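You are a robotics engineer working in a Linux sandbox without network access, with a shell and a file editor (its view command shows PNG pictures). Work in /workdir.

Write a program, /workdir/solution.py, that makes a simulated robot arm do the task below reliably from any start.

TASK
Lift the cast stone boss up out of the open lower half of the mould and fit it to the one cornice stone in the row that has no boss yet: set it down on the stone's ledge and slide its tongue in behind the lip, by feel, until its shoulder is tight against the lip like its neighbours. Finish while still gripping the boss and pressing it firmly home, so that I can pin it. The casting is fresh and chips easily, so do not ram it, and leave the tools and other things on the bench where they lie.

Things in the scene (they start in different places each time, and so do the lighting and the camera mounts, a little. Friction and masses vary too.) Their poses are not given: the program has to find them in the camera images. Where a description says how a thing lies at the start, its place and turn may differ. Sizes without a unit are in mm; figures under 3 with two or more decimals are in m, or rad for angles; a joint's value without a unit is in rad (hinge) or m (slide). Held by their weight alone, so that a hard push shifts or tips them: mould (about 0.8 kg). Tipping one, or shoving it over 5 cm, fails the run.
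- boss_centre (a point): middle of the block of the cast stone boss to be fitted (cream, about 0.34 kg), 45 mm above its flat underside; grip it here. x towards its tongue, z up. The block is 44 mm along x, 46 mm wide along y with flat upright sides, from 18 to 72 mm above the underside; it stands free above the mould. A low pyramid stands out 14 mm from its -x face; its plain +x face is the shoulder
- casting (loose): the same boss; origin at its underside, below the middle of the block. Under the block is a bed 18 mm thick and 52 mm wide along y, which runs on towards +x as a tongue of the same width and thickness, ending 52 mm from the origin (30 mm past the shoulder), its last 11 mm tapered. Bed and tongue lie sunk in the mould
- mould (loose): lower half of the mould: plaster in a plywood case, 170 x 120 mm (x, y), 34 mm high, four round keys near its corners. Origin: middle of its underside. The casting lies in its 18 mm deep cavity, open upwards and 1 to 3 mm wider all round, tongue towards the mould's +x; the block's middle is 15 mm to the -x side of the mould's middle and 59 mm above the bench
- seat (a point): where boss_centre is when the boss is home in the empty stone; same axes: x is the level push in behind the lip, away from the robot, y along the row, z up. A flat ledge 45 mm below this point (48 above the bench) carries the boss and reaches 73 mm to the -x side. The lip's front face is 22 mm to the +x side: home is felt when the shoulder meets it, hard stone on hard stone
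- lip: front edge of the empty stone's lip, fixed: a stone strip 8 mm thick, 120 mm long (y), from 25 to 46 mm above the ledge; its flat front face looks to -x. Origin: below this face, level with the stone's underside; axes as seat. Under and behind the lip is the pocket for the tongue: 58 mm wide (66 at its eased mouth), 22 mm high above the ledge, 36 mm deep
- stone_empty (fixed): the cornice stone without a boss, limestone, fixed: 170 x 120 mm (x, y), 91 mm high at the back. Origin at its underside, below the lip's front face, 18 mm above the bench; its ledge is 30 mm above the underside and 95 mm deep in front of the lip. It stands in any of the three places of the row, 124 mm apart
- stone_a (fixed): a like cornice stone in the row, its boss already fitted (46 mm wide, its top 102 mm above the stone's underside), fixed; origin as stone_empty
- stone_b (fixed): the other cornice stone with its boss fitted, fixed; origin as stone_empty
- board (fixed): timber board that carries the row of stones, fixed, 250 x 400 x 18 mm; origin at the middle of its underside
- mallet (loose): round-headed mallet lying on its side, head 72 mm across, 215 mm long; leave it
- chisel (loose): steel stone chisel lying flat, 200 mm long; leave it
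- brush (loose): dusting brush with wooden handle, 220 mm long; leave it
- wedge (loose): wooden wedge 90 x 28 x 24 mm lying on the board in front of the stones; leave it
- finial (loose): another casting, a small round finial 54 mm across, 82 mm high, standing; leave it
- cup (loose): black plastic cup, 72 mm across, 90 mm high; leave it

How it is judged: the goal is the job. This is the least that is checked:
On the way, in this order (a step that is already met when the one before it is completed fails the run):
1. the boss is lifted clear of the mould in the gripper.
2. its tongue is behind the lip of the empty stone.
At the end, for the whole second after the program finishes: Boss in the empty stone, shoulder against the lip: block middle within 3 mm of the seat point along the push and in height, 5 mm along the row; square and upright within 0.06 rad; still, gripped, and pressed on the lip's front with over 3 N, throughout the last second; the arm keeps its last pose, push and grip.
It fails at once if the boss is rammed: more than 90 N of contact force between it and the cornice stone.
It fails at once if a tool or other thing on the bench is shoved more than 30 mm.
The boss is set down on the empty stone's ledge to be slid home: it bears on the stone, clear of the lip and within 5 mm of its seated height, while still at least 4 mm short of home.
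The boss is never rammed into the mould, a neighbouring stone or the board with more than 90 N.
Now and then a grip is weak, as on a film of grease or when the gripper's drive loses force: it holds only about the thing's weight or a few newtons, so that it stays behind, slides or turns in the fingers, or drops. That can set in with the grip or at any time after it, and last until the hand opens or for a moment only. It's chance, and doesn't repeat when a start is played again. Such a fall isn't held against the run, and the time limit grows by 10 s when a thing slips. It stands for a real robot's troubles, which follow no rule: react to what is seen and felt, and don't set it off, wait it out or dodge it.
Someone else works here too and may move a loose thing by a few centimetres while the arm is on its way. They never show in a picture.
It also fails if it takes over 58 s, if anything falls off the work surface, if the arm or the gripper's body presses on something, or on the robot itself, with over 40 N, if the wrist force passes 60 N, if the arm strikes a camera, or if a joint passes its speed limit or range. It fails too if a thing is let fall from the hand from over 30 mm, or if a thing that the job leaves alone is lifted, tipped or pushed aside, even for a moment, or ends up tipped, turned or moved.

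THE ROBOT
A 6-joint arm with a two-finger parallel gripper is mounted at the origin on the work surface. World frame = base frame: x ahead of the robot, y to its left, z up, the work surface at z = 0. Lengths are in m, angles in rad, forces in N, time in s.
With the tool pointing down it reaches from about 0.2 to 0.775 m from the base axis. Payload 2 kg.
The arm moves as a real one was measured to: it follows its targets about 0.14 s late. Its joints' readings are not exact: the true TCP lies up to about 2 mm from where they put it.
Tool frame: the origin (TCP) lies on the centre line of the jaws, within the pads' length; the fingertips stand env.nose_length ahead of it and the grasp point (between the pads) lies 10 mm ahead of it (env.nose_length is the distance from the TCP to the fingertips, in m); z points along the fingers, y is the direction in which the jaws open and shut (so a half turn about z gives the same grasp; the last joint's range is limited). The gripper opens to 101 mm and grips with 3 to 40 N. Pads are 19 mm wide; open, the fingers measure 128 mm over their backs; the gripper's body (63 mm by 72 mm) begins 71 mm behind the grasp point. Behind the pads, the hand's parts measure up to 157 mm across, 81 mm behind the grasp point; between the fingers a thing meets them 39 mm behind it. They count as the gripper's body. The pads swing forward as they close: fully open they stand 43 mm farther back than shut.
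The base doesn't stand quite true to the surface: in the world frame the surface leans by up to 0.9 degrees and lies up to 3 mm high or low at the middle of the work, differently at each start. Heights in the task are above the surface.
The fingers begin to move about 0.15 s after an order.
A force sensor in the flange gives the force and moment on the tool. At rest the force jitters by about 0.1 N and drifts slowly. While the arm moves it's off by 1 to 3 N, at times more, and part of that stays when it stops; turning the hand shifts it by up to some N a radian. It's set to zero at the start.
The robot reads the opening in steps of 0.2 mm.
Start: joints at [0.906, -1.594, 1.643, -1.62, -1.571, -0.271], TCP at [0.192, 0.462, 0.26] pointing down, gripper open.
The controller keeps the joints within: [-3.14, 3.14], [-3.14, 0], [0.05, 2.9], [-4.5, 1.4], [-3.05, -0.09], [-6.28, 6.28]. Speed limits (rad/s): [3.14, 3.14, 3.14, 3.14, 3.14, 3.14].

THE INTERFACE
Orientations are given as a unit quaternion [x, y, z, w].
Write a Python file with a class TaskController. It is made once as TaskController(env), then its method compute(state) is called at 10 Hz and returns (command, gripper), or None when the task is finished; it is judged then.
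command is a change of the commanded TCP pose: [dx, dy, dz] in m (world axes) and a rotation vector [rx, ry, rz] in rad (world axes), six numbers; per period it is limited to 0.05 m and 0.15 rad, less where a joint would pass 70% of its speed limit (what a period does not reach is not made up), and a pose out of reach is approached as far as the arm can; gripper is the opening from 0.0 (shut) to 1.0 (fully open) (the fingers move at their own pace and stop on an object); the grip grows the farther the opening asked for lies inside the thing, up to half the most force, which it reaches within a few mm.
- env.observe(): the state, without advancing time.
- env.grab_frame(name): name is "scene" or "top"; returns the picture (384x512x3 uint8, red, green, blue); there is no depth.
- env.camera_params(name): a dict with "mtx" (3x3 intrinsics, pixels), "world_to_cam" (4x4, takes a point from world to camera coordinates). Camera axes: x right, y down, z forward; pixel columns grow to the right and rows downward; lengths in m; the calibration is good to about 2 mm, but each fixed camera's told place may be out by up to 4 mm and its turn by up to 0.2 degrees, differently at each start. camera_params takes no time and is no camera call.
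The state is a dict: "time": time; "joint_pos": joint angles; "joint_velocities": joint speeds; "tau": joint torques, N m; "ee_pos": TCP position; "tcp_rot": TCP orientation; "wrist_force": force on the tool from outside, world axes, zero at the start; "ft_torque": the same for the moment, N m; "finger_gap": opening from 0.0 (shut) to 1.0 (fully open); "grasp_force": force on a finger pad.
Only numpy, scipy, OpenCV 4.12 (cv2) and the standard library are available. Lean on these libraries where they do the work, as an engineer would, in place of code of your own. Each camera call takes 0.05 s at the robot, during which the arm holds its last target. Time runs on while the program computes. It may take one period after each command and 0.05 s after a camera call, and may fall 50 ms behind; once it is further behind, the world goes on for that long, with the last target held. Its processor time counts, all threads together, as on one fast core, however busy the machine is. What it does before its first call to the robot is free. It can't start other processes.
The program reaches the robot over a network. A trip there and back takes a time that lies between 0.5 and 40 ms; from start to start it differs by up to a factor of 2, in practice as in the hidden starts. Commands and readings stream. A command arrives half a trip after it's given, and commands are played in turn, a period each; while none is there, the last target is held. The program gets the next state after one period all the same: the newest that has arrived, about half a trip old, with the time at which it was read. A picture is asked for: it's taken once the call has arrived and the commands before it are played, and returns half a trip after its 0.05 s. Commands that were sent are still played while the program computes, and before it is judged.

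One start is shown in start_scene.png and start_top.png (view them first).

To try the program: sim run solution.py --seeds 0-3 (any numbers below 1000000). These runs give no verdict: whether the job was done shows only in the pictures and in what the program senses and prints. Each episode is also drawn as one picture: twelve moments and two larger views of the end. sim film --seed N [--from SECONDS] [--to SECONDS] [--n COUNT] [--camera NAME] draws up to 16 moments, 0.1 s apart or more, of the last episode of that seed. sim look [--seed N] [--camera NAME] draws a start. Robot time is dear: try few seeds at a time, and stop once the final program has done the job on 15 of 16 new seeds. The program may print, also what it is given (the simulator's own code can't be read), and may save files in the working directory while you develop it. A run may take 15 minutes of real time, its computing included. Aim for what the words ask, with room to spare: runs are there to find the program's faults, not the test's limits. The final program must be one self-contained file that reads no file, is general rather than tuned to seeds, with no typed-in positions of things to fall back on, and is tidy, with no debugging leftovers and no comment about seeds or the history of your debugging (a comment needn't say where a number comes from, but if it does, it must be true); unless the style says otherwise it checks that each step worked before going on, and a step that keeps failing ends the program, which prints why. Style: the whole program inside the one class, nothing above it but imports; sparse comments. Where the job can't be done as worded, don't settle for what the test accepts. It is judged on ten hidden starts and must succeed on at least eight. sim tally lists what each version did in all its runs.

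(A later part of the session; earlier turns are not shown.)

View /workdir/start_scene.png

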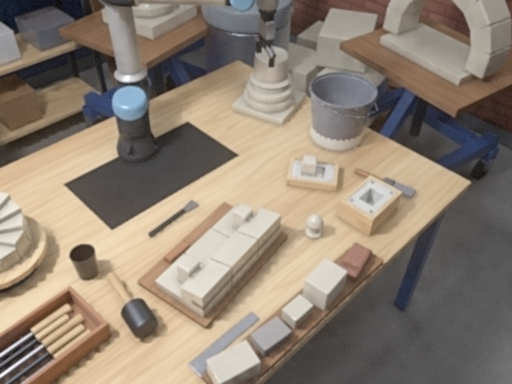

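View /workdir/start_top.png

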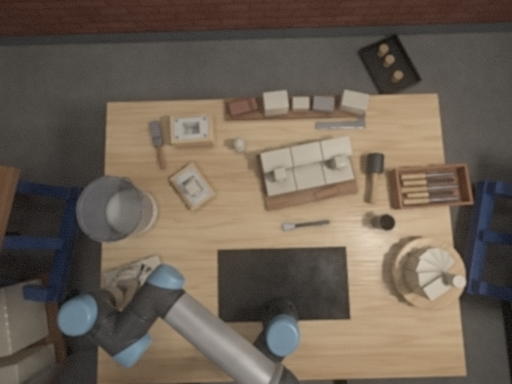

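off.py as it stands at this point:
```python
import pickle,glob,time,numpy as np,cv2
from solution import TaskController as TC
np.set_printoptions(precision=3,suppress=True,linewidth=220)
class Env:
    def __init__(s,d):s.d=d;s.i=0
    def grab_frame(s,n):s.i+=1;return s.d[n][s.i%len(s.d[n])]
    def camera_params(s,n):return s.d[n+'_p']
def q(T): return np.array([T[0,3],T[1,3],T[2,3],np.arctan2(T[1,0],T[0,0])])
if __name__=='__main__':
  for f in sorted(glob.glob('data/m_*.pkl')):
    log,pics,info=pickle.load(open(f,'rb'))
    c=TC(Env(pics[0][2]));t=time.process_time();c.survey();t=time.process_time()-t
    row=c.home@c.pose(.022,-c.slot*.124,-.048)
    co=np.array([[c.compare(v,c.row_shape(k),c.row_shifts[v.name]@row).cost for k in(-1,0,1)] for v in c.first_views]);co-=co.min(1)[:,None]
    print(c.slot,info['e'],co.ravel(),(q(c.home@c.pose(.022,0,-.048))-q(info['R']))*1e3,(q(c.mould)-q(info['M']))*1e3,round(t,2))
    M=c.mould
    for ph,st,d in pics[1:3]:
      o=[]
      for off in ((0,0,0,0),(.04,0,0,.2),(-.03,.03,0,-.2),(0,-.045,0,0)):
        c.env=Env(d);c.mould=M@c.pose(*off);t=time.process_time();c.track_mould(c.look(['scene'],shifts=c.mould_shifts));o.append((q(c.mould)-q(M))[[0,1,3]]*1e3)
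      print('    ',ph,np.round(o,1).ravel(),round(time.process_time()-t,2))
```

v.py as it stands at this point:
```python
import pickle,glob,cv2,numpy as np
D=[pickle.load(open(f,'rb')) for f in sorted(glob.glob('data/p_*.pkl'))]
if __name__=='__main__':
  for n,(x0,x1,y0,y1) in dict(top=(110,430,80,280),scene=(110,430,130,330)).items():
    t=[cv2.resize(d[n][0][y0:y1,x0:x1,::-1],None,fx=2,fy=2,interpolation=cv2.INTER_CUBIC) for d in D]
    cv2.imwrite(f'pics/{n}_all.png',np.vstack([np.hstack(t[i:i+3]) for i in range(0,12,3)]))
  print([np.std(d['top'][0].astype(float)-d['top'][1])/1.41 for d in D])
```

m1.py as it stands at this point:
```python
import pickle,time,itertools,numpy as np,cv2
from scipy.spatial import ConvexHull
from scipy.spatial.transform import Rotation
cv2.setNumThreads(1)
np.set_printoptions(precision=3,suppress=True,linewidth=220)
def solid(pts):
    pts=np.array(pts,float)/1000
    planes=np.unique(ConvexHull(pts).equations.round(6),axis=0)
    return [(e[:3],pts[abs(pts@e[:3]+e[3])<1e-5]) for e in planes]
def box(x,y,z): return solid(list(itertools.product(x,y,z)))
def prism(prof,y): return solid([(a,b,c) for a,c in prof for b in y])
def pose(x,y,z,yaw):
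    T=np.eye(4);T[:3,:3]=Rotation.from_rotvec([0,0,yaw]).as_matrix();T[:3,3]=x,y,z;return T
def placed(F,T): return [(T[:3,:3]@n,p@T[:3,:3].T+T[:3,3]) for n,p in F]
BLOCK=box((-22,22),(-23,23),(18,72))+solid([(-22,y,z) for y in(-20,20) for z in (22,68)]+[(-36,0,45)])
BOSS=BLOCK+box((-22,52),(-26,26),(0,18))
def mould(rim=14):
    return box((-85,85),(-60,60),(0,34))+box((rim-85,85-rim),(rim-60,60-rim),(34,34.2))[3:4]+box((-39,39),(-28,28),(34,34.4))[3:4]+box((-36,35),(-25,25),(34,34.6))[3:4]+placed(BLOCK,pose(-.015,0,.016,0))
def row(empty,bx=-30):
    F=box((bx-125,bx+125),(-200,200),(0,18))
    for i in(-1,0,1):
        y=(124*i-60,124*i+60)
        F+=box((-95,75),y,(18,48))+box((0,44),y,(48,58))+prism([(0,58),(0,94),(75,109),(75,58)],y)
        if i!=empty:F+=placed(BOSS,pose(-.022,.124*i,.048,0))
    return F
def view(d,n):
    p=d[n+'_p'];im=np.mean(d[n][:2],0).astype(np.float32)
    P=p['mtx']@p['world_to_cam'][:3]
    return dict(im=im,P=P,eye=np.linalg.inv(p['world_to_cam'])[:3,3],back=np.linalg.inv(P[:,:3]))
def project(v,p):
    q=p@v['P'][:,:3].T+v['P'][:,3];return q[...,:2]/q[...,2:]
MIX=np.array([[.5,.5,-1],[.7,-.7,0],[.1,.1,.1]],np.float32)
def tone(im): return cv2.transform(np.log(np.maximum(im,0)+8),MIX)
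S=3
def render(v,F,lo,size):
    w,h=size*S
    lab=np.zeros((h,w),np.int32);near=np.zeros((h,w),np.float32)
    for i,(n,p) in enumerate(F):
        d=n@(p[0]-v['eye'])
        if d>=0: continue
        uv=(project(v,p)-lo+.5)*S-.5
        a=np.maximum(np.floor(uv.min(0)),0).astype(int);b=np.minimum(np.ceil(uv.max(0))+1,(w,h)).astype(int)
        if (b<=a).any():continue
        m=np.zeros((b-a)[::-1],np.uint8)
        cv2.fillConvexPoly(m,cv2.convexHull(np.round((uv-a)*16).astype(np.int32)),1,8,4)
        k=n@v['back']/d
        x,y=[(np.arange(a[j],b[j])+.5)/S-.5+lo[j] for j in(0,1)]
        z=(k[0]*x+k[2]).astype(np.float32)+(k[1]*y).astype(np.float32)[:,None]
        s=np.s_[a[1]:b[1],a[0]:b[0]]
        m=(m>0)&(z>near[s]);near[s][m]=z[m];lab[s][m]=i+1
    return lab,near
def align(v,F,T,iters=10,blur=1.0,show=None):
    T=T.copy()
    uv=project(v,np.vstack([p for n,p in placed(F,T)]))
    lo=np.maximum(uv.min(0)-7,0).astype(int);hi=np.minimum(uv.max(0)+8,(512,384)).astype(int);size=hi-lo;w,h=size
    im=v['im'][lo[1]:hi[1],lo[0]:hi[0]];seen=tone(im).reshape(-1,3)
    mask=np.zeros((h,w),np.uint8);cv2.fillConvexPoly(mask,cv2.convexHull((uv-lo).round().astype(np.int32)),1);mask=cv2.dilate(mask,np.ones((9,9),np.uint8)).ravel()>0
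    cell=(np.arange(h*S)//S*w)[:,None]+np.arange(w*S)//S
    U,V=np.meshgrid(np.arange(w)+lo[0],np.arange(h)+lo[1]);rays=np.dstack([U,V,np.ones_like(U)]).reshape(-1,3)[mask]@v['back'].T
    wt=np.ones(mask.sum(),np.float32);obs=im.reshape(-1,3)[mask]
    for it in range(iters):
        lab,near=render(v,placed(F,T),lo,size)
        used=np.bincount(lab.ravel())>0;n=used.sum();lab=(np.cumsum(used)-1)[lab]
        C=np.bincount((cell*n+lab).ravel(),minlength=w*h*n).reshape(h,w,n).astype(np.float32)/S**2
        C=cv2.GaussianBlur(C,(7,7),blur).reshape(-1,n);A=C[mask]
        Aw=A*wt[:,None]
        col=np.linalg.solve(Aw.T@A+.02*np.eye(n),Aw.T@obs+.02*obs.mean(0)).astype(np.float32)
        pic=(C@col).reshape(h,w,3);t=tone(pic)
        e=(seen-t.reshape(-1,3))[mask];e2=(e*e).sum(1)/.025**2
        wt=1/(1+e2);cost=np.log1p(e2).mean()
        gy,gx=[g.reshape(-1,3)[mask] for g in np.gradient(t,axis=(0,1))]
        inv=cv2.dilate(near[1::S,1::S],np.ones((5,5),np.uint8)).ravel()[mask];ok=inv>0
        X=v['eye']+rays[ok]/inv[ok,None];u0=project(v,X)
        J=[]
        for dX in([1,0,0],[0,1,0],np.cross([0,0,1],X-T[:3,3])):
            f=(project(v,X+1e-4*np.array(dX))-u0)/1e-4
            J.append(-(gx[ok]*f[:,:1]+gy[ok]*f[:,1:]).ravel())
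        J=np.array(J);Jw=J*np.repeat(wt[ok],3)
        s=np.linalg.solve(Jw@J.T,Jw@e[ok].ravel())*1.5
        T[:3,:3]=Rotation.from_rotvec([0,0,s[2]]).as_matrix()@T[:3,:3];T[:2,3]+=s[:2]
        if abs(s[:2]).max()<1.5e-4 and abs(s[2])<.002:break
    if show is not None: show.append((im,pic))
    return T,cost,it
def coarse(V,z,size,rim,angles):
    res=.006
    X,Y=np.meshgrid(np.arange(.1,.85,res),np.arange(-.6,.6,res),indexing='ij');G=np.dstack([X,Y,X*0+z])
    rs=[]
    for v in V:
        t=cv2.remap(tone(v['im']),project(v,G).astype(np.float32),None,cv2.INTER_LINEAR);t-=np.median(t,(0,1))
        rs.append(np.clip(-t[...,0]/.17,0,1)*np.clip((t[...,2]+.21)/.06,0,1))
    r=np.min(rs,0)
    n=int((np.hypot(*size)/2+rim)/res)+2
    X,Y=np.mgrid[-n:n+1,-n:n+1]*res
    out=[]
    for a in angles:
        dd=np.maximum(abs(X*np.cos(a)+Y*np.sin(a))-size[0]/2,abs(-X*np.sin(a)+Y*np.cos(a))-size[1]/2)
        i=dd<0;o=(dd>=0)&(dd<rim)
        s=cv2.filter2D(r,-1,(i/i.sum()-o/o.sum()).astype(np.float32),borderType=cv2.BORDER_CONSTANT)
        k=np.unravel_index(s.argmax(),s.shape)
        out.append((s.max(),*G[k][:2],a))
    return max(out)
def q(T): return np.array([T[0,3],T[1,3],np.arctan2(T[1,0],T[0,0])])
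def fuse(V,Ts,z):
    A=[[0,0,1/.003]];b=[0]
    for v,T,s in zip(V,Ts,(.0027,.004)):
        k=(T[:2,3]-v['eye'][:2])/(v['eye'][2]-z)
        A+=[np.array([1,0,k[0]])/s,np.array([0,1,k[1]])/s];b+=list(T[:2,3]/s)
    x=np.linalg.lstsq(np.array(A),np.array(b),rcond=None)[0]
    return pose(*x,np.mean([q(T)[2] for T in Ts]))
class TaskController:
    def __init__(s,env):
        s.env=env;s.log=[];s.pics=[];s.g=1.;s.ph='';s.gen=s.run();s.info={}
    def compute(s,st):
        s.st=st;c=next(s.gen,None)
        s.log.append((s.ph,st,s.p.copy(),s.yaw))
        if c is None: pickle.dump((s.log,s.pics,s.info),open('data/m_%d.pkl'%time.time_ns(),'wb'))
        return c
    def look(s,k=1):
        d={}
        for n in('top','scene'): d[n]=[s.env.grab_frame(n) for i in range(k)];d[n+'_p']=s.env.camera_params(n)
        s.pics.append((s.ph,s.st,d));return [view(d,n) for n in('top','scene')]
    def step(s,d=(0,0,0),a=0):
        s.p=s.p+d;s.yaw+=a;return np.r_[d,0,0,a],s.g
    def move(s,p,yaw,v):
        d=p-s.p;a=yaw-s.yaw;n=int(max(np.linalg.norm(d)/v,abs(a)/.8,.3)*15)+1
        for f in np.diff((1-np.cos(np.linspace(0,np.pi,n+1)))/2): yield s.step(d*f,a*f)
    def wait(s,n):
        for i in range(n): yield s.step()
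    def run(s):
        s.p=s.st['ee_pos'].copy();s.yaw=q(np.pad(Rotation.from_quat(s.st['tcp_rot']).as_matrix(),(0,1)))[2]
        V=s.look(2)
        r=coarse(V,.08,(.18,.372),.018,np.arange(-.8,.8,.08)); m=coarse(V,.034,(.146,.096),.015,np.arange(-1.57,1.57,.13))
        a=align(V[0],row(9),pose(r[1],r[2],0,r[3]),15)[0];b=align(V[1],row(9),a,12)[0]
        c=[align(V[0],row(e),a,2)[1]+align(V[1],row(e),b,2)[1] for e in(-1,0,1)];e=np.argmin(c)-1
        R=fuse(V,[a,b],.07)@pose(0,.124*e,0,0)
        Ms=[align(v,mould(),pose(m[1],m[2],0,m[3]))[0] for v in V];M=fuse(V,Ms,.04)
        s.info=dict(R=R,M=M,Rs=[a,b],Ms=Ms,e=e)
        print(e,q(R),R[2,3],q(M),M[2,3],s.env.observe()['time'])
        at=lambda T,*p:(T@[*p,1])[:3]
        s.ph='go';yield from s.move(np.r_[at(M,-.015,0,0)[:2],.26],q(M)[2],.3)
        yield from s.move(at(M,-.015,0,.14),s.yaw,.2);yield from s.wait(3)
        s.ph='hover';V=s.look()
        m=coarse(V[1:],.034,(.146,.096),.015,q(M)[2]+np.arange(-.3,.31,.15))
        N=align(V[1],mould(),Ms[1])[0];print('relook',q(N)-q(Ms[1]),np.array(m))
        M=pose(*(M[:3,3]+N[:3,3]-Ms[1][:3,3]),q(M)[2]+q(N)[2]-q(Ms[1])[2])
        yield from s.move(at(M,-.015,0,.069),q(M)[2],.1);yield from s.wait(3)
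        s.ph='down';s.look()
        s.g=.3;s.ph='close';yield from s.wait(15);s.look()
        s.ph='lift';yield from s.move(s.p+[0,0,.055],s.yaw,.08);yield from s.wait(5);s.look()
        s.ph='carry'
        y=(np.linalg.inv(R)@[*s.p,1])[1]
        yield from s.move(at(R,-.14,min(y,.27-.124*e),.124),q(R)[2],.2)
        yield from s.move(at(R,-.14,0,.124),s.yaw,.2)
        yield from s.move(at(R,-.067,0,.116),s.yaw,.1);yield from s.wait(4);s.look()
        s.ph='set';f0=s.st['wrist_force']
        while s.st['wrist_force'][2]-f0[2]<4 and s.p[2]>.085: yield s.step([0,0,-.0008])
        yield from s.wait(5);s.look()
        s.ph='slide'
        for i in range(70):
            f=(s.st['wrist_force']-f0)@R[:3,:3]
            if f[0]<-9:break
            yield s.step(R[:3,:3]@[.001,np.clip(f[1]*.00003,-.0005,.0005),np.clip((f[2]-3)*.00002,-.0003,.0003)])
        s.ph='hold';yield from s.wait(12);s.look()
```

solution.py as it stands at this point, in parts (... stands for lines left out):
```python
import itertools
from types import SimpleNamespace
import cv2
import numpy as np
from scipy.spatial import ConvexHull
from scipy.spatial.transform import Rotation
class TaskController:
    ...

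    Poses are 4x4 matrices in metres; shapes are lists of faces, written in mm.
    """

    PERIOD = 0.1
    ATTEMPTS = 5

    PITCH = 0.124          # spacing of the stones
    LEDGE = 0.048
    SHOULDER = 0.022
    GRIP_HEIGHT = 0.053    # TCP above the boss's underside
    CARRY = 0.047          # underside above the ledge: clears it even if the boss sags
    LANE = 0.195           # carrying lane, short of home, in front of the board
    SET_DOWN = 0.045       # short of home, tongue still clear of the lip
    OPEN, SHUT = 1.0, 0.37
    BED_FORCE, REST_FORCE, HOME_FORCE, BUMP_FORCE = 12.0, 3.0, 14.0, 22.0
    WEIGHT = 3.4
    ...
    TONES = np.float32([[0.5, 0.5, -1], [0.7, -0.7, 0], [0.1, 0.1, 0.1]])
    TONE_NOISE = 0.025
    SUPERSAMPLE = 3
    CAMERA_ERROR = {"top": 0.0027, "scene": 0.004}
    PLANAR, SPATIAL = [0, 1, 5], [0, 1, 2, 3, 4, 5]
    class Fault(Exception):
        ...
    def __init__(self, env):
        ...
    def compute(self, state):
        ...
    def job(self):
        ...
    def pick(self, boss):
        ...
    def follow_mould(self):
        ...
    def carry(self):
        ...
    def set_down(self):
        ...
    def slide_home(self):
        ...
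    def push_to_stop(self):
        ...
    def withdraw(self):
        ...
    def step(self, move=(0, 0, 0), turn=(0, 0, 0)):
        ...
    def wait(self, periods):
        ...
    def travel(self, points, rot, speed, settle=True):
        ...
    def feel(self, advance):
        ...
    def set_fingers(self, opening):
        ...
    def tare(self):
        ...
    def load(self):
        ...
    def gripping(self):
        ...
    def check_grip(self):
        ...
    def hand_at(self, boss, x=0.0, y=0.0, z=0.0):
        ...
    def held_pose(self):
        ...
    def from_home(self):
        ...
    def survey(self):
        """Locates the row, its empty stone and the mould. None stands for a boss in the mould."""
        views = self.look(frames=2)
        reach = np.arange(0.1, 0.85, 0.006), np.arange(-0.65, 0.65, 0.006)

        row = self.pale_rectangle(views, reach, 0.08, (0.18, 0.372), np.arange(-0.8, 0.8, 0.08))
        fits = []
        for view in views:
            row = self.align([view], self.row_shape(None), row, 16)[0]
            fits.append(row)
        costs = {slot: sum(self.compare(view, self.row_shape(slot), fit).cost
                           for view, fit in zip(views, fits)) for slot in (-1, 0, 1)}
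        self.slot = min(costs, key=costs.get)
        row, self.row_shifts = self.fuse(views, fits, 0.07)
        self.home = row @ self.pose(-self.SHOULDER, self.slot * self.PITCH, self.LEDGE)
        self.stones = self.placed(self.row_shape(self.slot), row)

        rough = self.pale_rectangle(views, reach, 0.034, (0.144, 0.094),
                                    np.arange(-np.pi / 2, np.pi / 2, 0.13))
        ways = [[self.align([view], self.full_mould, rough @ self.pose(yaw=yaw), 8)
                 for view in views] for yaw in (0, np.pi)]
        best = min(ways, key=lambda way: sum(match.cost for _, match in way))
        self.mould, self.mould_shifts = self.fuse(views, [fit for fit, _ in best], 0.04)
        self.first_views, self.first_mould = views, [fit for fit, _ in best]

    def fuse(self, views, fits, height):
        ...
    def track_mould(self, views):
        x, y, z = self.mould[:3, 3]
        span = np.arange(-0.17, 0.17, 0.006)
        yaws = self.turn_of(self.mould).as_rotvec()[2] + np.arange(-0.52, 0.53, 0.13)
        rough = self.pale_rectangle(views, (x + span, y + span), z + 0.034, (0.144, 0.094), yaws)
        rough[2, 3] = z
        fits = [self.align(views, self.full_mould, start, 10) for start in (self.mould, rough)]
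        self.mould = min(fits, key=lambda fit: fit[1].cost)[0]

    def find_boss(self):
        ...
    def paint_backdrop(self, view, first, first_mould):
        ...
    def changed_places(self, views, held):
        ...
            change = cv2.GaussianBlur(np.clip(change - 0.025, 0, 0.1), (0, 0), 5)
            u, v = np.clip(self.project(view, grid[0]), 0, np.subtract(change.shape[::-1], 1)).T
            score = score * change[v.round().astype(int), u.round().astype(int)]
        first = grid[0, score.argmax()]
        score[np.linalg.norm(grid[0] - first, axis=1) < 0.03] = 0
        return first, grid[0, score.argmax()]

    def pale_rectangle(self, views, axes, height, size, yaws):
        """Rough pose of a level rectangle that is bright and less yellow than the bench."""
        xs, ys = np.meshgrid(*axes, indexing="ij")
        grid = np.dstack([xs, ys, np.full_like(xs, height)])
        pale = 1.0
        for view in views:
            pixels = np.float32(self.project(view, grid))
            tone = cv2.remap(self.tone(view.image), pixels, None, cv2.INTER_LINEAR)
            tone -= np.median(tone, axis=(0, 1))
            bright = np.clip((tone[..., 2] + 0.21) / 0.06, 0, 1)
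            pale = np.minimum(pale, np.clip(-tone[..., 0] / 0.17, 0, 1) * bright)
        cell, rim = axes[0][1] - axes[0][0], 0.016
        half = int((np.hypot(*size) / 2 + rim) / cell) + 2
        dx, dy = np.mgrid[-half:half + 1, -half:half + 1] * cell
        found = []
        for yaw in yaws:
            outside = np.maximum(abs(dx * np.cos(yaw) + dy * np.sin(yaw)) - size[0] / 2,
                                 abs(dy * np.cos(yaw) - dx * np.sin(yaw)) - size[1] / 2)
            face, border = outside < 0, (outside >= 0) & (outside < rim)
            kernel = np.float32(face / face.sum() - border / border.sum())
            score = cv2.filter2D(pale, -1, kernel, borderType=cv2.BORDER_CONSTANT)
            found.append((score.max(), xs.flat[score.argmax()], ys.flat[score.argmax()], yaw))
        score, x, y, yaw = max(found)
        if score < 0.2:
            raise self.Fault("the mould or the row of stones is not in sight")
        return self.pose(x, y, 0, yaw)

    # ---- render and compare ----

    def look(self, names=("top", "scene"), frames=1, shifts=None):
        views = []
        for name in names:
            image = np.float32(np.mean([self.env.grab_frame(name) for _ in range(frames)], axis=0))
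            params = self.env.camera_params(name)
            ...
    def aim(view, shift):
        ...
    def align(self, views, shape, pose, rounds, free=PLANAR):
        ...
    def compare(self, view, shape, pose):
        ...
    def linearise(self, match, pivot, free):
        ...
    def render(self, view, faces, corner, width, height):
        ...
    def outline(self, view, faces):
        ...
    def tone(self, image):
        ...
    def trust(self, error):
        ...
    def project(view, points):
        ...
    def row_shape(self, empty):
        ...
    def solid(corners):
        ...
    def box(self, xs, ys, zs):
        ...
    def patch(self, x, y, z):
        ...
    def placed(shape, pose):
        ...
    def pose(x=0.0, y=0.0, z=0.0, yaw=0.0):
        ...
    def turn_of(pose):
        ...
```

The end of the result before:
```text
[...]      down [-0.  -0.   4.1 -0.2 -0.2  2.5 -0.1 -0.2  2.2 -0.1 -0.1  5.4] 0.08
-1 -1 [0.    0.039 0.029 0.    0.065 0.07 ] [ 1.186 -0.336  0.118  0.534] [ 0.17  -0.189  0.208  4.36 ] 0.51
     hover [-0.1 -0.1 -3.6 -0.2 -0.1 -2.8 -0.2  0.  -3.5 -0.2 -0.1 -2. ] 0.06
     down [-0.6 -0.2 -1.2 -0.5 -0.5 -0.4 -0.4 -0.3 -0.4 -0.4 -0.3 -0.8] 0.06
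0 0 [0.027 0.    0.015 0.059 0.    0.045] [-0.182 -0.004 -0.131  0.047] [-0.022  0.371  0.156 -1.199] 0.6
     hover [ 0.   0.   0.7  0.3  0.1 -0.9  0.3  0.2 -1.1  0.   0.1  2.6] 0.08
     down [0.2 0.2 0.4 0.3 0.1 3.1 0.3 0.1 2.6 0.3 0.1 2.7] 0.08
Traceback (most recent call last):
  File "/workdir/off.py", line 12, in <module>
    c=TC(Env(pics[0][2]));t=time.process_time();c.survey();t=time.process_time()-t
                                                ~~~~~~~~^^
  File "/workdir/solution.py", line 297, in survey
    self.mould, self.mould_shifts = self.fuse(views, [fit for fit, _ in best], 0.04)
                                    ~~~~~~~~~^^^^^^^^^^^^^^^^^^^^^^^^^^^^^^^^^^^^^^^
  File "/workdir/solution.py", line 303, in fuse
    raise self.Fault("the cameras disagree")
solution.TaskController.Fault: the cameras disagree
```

```bash
cd /workdir; cat > dbg.py <<'E'
from off import *
class C(TC):
    def pale_rectangle(s,*a):
        r=super().pale_rectangle(*a);print('rough',q(r));return r
    def align(s,*a):
        r=super().align(*a);print(q(r[0]),r[1].cost);return r
log,pics,info=pickle.load(open(sorted(glob.glob('data/m_*.pkl'))[4],'rb'));print(q(info['M']))
C(Env(pics[0][2])).survey()
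E
python3 dbg.py 2>&1 | head -20
```

```text
[ 0.464  0.234 -0.     0.528]
rough [ 0.67  -0.158  0.    -0.   ]
[ 0.669 -0.153  0.    -0.164] 0.6350333
[ 0.675 -0.159  0.    -0.15 ] 1.4055141
rough [ 0.802  0.37   0.    -1.571]
[ 0.817  0.36   0.    -1.545] 1.7396338
[ 0.796  0.373  0.    -1.487] 2.0153134
[0.818 0.356 0.    1.598] 1.6366833
[0.795 0.377 0.    1.645] 2.0042698
Traceback (most recent call last):
  File "/workdir/dbg.py", line 8, in <module>
    C(Env(pics[0][2])).survey()
    ~~~~~~~~~~~~~~~~~~~~~~~~~^^
  File "/workdir/solution.py", line 297, in survey
    self.mould, self.mould_shifts = self.fuse(views, [fit for fit, _ in best], 0.04)
                                    ~~~~~~~~~^^^^^^^^^^^^^^^^^^^^^^^^^^^^^^^^^^^^^^^
  File "/workdir/solution.py", line 303, in fuse
    raise self.Fault("the cameras disagree")
solution.TaskController.Fault: the cameras disagree
```

```bash
cd /workdir; python3 - <<'E'
s=open('solution.py').read()
def rep(a,b):
    global s
    assert s.count(a)==1,a
    s=s.replace(a,b)
a=s.index('        reach = np.arange(0.1');b=s.index('        costs = {slot')
s=s[:a]+'''        bench = np.arange(0.1, 0.9, 0.006), np.arange(-0.65, 0.65, 0.006)
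        reach = np.zeros(2), self.REACH

        starts = self.pale_rectangles(views[:1], bench, reach, 0.08, (0.195, 0.37),
                                      np.arange(-0.8, 0.8, 0.08))
        row, fits = starts[0], []
        for view in views:
            row = self.align([view], self.row_shape(None), row, 16)[0]
            fits.append(row)
'''+s[b:]
a=s.index('        rough = self.pale_rectangle(views, reach');b=s.index('        best = min(ways')
s=s[:a]+'''        starts = self.pale_rectangles(views, bench, reach, 0.034, self.PLASTER,
                                      np.arange(0, np.pi, 0.13))
        ways = [[self.align([view], self.full_mould, start @ self.pose(yaw=yaw), 8)
                 for view in views] for start in starts for yaw in (0, np.pi)]
'''+s[b:]
rep('''        rough = self.pale_rectangle(views, (x + span, y + span), z + 0.034, (0.144, 0.094), yaws)
''','''        rough = self.pale_rectangles(views, (x + span, y + span), ((x, y), 0.08), z + 0.034,
                                     self.PLASTER, yaws)[0]
''')
rep('np.arange(-0.17, 0.17, 0.006)','np.arange(-0.18, 0.18, 0.006)')
rep('''    def pale_rectangle(self, views, axes, height, size, yaws):
        """Rough pose of a level rectangle that is bright and less yellow than the bench."""''','''    def pale_rectangles(self, views, axes, within, height, size, yaws):
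        """Rough poses, best first, of a level rectangle bright and less yellow than the bench."""''')
rep('        found = []\n','        scores = []\n')
a=s.index('            score = cv2.filter2D');b=s.index('    # ---- render and')
s=s[:a]+'''            scores.append(cv2.filter2D(pale, -1, kernel, borderType=cv2.BORDER_REPLICATE))
        centre, radius = within
        best = np.max(scores, axis=0) * (np.hypot(xs - centre[0], ys - centre[1]) < radius)
        found, least = [], max(0.2, 0.7 * best.max())
        while best.max() > least and len(found) < 3:
            k = np.unravel_index(best.argmax(), best.shape)
            found.append(self.pose(xs[k], ys[k], 0, yaws[np.argmax([s[k] for s in scores])]))
            best[np.hypot(xs - xs[k], ys - ys[k]) < 0.08] = 0
        if not found:
            raise self.Fault("the mould or the row of stones is not in sight")
        return found

'''+s[b:]
rep('''    PITCH = 0.124 ''','''    REACH = 0.775
    PLASTER = 0.144, 0.094
    PITCH = 0.124 ''')
open('solution.py','w').write(s)
E
cat > dbg.py <<'E'
from off import *
class C(TC):
    def pale_rectangles(s,*a):
        r=super().pale_rectangles(*a);print('rough',[q(x) for x in r]);return r
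    def align(s,*a):
        r=super().align(*a);print('   ',q(r[0]),round(float(r[1].cost),2),end='');return r
for f in sorted(glob.glob('data/p_*.pkl')):
    C(Env(pickle.load(open(f,'rb')))).survey();print('\n')
E
export OPENBLAS_NUM_THREADS=1; python3 dbg.py; python3 off.py
```

```text
rough [array([ 0.61 , -0.176,  0.   , -0.32 ])]
    [ 0.619 -0.176  0.    -0.3  ] 0.68    [ 0.619 -0.176  0.    -0.287] 1.03rough [array([0.388, 0.208, 0.   , 0.26 ]), array([ 0.634, -0.038,  0.   ,  2.86 ])]
    [ 0.394  0.202 -0.     0.237] 1.1    [ 0.388  0.209 -0.     0.235] 1.01    [ 0.394  0.202  0.    -2.908] 1.15    [ 0.388  0.21   0.    -2.915] 1.28    [ 0.631 -0.055  0.     2.831] 1.71    [ 0.632 -0.039  0.     2.86 ] 1.87    [ 0.631 -0.055  0.    -0.31 ] 1.7    [ 0.633 -0.039  0.    -0.295] 1.87

rough [array([0.634, 0.016, 0.   , 0.16 ])]
    [0.638 0.016 0.    0.169] 0.64    [0.647 0.01  0.    0.176] 1.26rough [array([0.55 , 0.346, 0.   , 2.86 ])]
    [0.548 0.348 0.    2.834] 0.7    [0.556 0.343 0.    2.829] 1.59    [ 0.548  0.348 -0.    -0.306] 0.62    [ 0.557  0.341  0.    -0.304] 1.42

rough [array([ 0.586, -0.128,  0.   , -0.24 ])]
    [ 0.589 -0.13   0.    -0.256] 0.65    [ 0.588 -0.131  0.    -0.248] 1.07rough [array([0.448, 0.292, 0.   , 3.12 ]), array([ 0.526, -0.248,  0.   ,  0.   ])]
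    [ 0.451  0.288 -0.    -3.133] 1.03    [ 0.443  0.294  0.    -3.13 ] 1.27    [0.452 0.287 0.    0.015] 0.96    [0.444 0.294 0.    0.018] 1.05    [ 0.528 -0.244  0.    -0.003] 2.03    [ 0.515 -0.242  0.    -0.061] 1.9    [ 0.528 -0.245  0.     3.136] 2.04    [ 0.516 -0.243  0.     3.081] 1.85

rough [array([ 0.592, -0.074,  0.   , -0.   ])]
    [ 0.596 -0.078  0.    -0.01 ] 0.81    [ 0.603 -0.079  0.    -0.002] 0.81rough [array([0.478, 0.322, 0.   , 2.86 ]), array([ 0.178, -0.566,  0.   ,  2.73 ]), array([0.55, 0.04, 0.  , 1.56])]
    [ 0.475  0.322 -0.     2.856] 1.25    [ 0.477  0.321 -0.     2.861] 1.19    [ 0.475  0.322  0.    -0.285] 1.13    [ 0.477  0.32   0.    -0.276] 1.02    [ 0.188 -0.583 -0.     2.738] 1.57    [ 0.167 -0.559  0.     2.692] 1.58    [ 0.186 -0.583 -0.    -0.409] 1.53    [ 0.167 -0.558 -0.    -0.439] 1.59    [0.55  0.033 0.    1.539] 1.96    [0.561 0.029 0.    1.551] 1.17    [ 0.55   0.033  0.    -1.602] 1.93    [ 0.562  0.033  0.    -1.637] 1.16

rough [array([ 0.658, -0.152,  0.   , -0.16 ])]
    [ 0.668 -0.153  0.    -0.166] 0.62    [ 0.675 -0.159  0.    -0.151] 1.41rough [array([0.46 , 0.232, 0.   , 0.52 ]), array([ 0.616, -0.284,  0.   ,  0.   ]), array([ 0.658, -0.008,  0.   ,  0.   ])]
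    [0.465 0.234 0.    0.527] 0.78    [0.464 0.232 0.    0.533] 0.89    [ 0.465  0.234  0.    -2.616] 0.85    [ 0.464  0.232 -0.    -2.613] 1.13    [ 0.616 -0.271  0.    -0.014] 1.85    [ 0.616 -0.28   0.    -0.056] 1.95    [ 0.617 -0.274  0.     3.125] 1.92    [ 0.617 -0.28  -0.     3.09 ] 1.92    [ 0.658 -0.032  0.    -0.123] 1.9    [ 0.659 -0.01   0.    -0.03 ] 1.86    [ 0.658 -0.032 -0.     3.021] 1.89    [ 0.658 -0.011  0.     3.116] 1.94

rough [array([ 0.664, -0.146,  0.   , -0.24 ])]
    [ 0.671 -0.146  0.    -0.253] 0.66    [ 0.668 -0.146  0.    -0.26 ] 1.08rough [array([0.478, 0.322, 0.   , 0.26 ])]
    [0.485 0.316 0.    0.227] 0.68    [0.48  0.321 0.    0.22 ] 0.8    [ 0.485  0.316  0.    -2.915] 0.76    [ 0.479  0.321  0.    -2.922] 1.01

rough [array([ 0.634, -0.146,  0.   , -0.08 ])]
    [ 0.645 -0.147  0.    -0.107] 0.54    [ 0.643 -0.149  0.    -0.109] 1.01rough [array([0.55, 0.28, 0.  , 2.6 ]), array([ 0.598, -0.278,  0.   ,  0.   ])]
    [ 0.556  0.282 -0.     2.618] 0.69    [0.551 0.282 0.    2.62 ] 0.81    [ 0.555  0.282  0.    -0.524] 0.69    [ 0.552  0.281  0.    -0.526] 0.63    [ 0.602 -0.27   0.     0.   ] 1.41    [ 0.592 -0.268  0.    -0.006] 1.7    [ 0.601 -0.268  0.    -3.11 ] 1.47    [ 0.592 -0.268  0.     3.129] 1.68

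rough [array([ 0.586, -0.146,  0.   , -0.16 ])]
    [ 0.59  -0.147  0.    -0.186] 0.97    [ 0.595 -0.147  0.    -0.178] 0.78rough [array([0.43 , 0.226, 0.   , 2.73 ])]
    [0.43  0.222 0.    2.672] 1.2    [0.428 0.229 0.    2.672] 0.87    [ 0.43   0.221  0.    -0.469] 1.1    [ 0.429  0.229  0.    -0.476] 0.71

rough [array([ 0.652, -0.074,  0.   ,  0.08 ])]
    [ 0.657 -0.072  0.     0.084] 0.58    [ 0.656 -0.072  0.     0.089] 1.3rough [array([0.55 , 0.244, 0.   , 0.39 ]), array([0.616, 0.064, 0.   , 0.   ])]
    [0.551 0.244 0.    0.393] 0.74    [0.548 0.245 0.    0.374] 0.99    [ 0.551  0.244  0.    -2.75 ] 0.81    [ 0.548  0.245  0.    -2.774] 1.29    [ 0.618  0.045  0.    -0.015] 1.87    [ 0.614  0.069  0.    -0.011] 1.74    [0.618 0.045 0.    3.131] 1.86    [ 0.614  0.061  0.    -3.106] 1.81

rough [array([ 0.556, -0.062,  0.   ,  0.08 ])]
    [ 0.566 -0.062  0.     0.093] 0.73    [ 0.577 -0.066  0.     0.092] 0.98rough [array([0.448, 0.358, 0.   , 2.73 ]), array([0.526, 0.076, 0.   , 0.13 ])]
    [0.442 0.362 0.    2.658] 0.85    [ 0.454  0.355 -0.     2.648] 0.81    [ 0.442  0.362  0.    -0.485] 0.82    [ 0.455  0.355  0.    -0.49 ] 0.67    [0.532 0.056 0.    0.056] 1.59    [0.528 0.068 0.    0.128] 1.72    [ 0.532  0.056  0.    -3.084] 1.57    [ 0.528  0.07  -0.    -3.03 ] 1.72

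rough [array([ 0.49 , -0.092,  0.   , -0.32 ])]
    [ 0.494 -0.092  0.    -0.287] 0.73    [ 0.499 -0.102  0.    -0.287] 1.39rough [array([0.448, 0.232, 0.   , 3.12 ]), array([ 0.424, -0.212,  0.   ,  0.   ])]
    [0.443 0.235 0.    3.117] 0.94    [0.448 0.227 0.    3.114] 1.01    [ 0.443  0.235  0.    -0.021] 0.93    [ 0.448  0.227  0.    -0.024] 0.92    [ 0.439 -0.209  0.    -0.061] 1.31    [ 0.422 -0.207  0.    -0.118] 1.99    [ 0.441 -0.208  0.     3.001] 1.25    [ 0.423 -0.208  0.     3.055] 1.98

rough [array([ 0.64 , -0.164,  0.   , -0.24 ])]
    [ 0.649 -0.163  0.    -0.221] 0.52    [ 0.659 -0.163  0.    -0.222] 1.04rough [array([0.586, 0.172, 0.   , 2.86 ]), array([ 0.592, -0.278,  0.   ,  0.   ]), array([ 0.652, -0.02 ,  0.   ,  2.99 ])]
    [0.585 0.17  0.    2.872] 0.74    [0.591 0.173 0.    2.857] 0.84    [ 0.585  0.17   0.    -0.268] 0.72    [ 0.591  0.173  0.    -0.281] 0.64    [ 0.593 -0.277  0.    -0.033] 1.71    [ 0.59  -0.273  0.    -0.038] 1.65    [ 0.594 -0.277  0.     3.089] 1.69    [ 0.59  -0.274  0.     3.116] 1.6    [ 0.649 -0.039  0.     2.925] 1.86    [ 0.649 -0.02   0.     3.011] 1.82    [ 0.649 -0.041  0.    -0.227] 1.91    [ 0.651 -0.015  0.    -0.148] 1.7

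1 1 [0.026 0.017 0.    0.065 0.061 0.   ] [-0.099 -0.076 -0.195 -0.737] [-0.198 -0.246  0.168 -0.011] 0.8
     hover [-0.7  0.8  4.2 -0.5  0.7  3.5 -0.6  0.7  3.6 -0.6  0.7  4.2] 0.06
     down [-0.8  0.8  4.1 -0.6  0.6  4.7 -0.8  0.8  5.  -0.7  0.7  6. ] 0.08
1 1 [0.048 0.048 0.    0.064 0.057 0.   ] [-1.134 -0.063 -0.528 -2.812] [0.238 0.005 0.265 0.346] 0.79
     hover [ 0.  -0.   1.5  0.1  0.1  0.1  0.   0.2 -1.1  0.1  0.1 -0.3] 0.07
     down [-0.1 -0.1  0.8 -0.2  0.  -0.5 -0.1  0.2 -0.6 -0.  -0.1  2.5] 0.06
-1 -1 [0.    0.044 0.027 0.    0.066 0.072] [-0.197  0.051 -0.184 -0.732] [ 0.15  -0.089  0.205  3.982] 0.69
     hover [-0.2 -0.1 -0.8 -0.2 -0.2 -0.4 -0.2 -0.1 -0.7 -0.2 -0.1 -1.9] 0.07
     down [-0.3 -0.4  1.2 -0.4 -0.6  2.3 -0.4 -0.3  1.3 -0.3 -0.4  1.7] 0.07
0 0 [0.028 0.    0.015 0.06  0.    0.046] [-0.637  0.218 -0.37   0.503] [-0.012  0.377  0.163 -1.408] 0.7
     hover [ 0.   0.   1.   0.4  0.1 -0.4  0.1  0.   1.9  0.1  0.   1.7] 0.07
     down [0.3 0.1 3.6 0.3 0.1 3.1 0.3 0.1 3.4 0.3 0.3 3.2] 0.08
-1 -1 [0.    0.022 0.019 0.    0.063 0.071] [-0.094 -0.119 -0.219 -1.022] [ 0.142 -0.553  0.204  3.935] 0.98
     hover [-0.   0.1 -0.5 -0.3  0.3 -0.4 -0.   0.1  0.2 -0.   0.  -1.3] 0.06
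     down [-0.3  0.1 -1.6 -0.3 -0.  -1.4 -0.2 -0.   0.2 -0.3 -0.1 -2.6] 0.06
0 0 [0.025 0.    0.015 0.082 0.    0.073] [-1.766  0.05  -0.618 -0.202] [-0.413 -0.347  0.254 -0.294] 0.5
     hover [-0.3  0.2  0.3 -0.2  0.1  0.3 -0.1  0.2 -1.5 -0.4  0.2 -1.8] 0.08
     down [-0.6  0.3  2.3 -0.5  0.1  1.9 -0.5  0.2  2.2 -0.5  0.2  2.3] 0.08
-1 -1 [0.    0.027 0.027 0.    0.043 0.041] [-0.204  0.026 -0.307  0.746] [-0.125  0.29   0.042  0.572] 0.76
     hover [ 0.1 -0.2 -5.9  0.1 -0.2 -5.8  0.  -0.2 -5.6  0.2 -0.2 -6.3] 0.06
     down [-0.3 -0.2 -5.9 -0.3 -0.3 -5.8 -0.3 -0.3 -6.5 -0.3 -0.3 -6. ] 0.06
0 0 [0.039 0.    0.035 0.093 0.    0.067] [ 0.381  0.033 -0.142  1.215] [-0.218  0.149  0.113  2.153] 0.8
     hover [ 0.3 -0.1 -0.7  0.5 -0.3 -5.3  0.3 -0.1 -0.4  0.5 -0.4 -5.8] 0.07
     down [-0.6  0.1  6.8 -0.6  0.1  7.1 -0.7  0.1  8.  -0.7  0.   7.5] 0.06
1 1 [0.029 0.022 0.    0.06  0.053 0.   ] [-0.432  0.168 -0.165  0.108] [-0.066  0.17   0.229  0.149] 0.77
     hover [-0.   0.   0.9  0.  -0.1  1.8 -0.  -0.1  1.1 -0.  -0.1  0.6] 0.06
     down [-0.3 -0.1  3.6 -0.3 -0.2  3.8 -0.3 -0.2  4.8 -0.3 -0.2  4.7] 0.06
```

```bash
cd /workdir; cat > mk.py <<'E'
import sys
inj=sys.argv[1] if len(sys.argv)>1 else 'False'
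val=sys.argv[2] if len(sys.argv)>2 else '0.6'
open('dev.py','w').write(open('solution.py').read()+'''
import pickle,time
Base=TaskController
class TaskController(Base):
    def __init__(s,env):
        super().__init__(env);s.log=[];s.pics=[];s.inj=0;s.finds=[];s.peak={}
    def phase(s):
        g=s.steps;n=[]
        while g is not None and g.gi_frame is not None: n.append(g.gi_code.co_name);g=g.gi_yieldfrom
        return n[1] if len(n)>1 else 'job'
    def look(s,*a,**k):
        V=super().look(*a,**k);s.pics.append((s.phase0,s.state,{v.name:(v.image.copy(),v.told) for v in V}));return V
    def track_mould(s,V):
        m=s.mould.copy();super().track_mould(V);d=np.linalg.norm(s.mould[:3,3]-m[:3,3])
        if d>.003:print('mould moved %%.0f mm at %%.1f'%%(d*1e3,s.state['time']))
    def find_boss(s):
        s.finds.append((len(s.pics),s.last_held.copy(),s.mould.copy()));t=time.process_time()
        b=super().find_boss()
        print('found', None if b is None else ((np.linalg.inv(s.home)@b)[:3,3].round(4),(s.turn_of(s.home).inv()*s.turn_of(b)).as_rotvec().round(2)),round(time.process_time()-t,1));return b
    def compute(s,st):
        s.phase0=s.phase();c=super().compute(st);ph=s.phase()
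        s.log.append((ph,st,s.pos.copy(),0))
        if ph in('set_down','slide_home'): s.peak[ph]=max(s.peak.get(ph,0),np.linalg.norm(s.load()))
        if c is None:
            print('end: from home',(s.from_home()*1e3).round(1),'load',s.load().round(1),'peaks',{k:round(float(v)) for k,v in s.peak.items()})
            n='data/m_%%d.pkl'%%time.time_ns();print(n)
            pickle.dump((s.log,s.pics,dict(R=s.home@s.pose(.022,0,-.048),finds=s.finds)),open(n,'wb'));return None
        if s.inj==0 and hasattr(s,'grasp'):
            x,y,z=s.from_home()
            if %s: s.inj=1;print('inject',ph,st['time'],np.round([x,y,z],3))
        if s.inj==1:
            if s.opening==1.0:s.inj=2
            else: return c[0],%s
        return c
'''%(inj,val))
E
python3 mk.py; sim run dev.py --seeds 8-11 | grep -v drawn
```

```text
seed 8: ran (24.35 s, 0.74 s of it while the program computed)
  peaks (forces smoothed over 0.04 s; joint_speed as a share of its limit): {'wrist_N': 19.01, 'joint_speed': 0.46}
  printed:
    The boss is home, gripped and pressed against the lip.
    end: from home [3.  0.6 1.6] load [-13.1  -0.4   4.8] peaks {'set_down': 19, 'slide_home': 22}
    data/m_1799215938364477504.pkl
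seed 9: ran (24.64 s, 0.53 s of it while the program computed)
  peaks (forces smoothed over 0.04 s; joint_speed as a share of its limit): {'wrist_N': 14.75, 'joint_speed': 0.2}
  printed:
    The boss is home, gripped and pressed against the lip.
    end: from home [1.4 0.3 4.2] load [-12.6   0.5   5.7] peaks {'set_down': 15, 'slide_home': 16}
    data/m_1799215937519173978.pkl
seed 10: ran (39.99 s, 4.08 s of it while the program computed)
  peaks (forces smoothed over 0.04 s; joint_speed as a share of its limit): {'wrist_N': 16.99, 'joint_speed': 0.22}
  printed:
    8.4 s: the boss has left the fingers
    found None 3.2
    The boss is home, gripped and pressed against the lip.
    end: from home [ 1.  -0.2  0.6] load [-12.8   0.2   5.2] peaks {'set_down': 15, 'slide_home': 16}
    data/m_1799215994169648439.pkl
seed 11: ran (24.37 s, 1.07 s of it while the program computed)
  peaks (forces smoothed over 0.04 s; joint_speed as a share of its limit): {'wrist_N': 18.93, 'joint_speed': 0.22}
  printed:
    The boss is home, gripped and pressed against the lip.
    end: from home [1.9 0.5 5.4] load [-11.9  -0.5   5. ] peaks {'set_down': 18, 'slide_home': 21}
    data/m_1799215936023267348.pkl
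4 run
```

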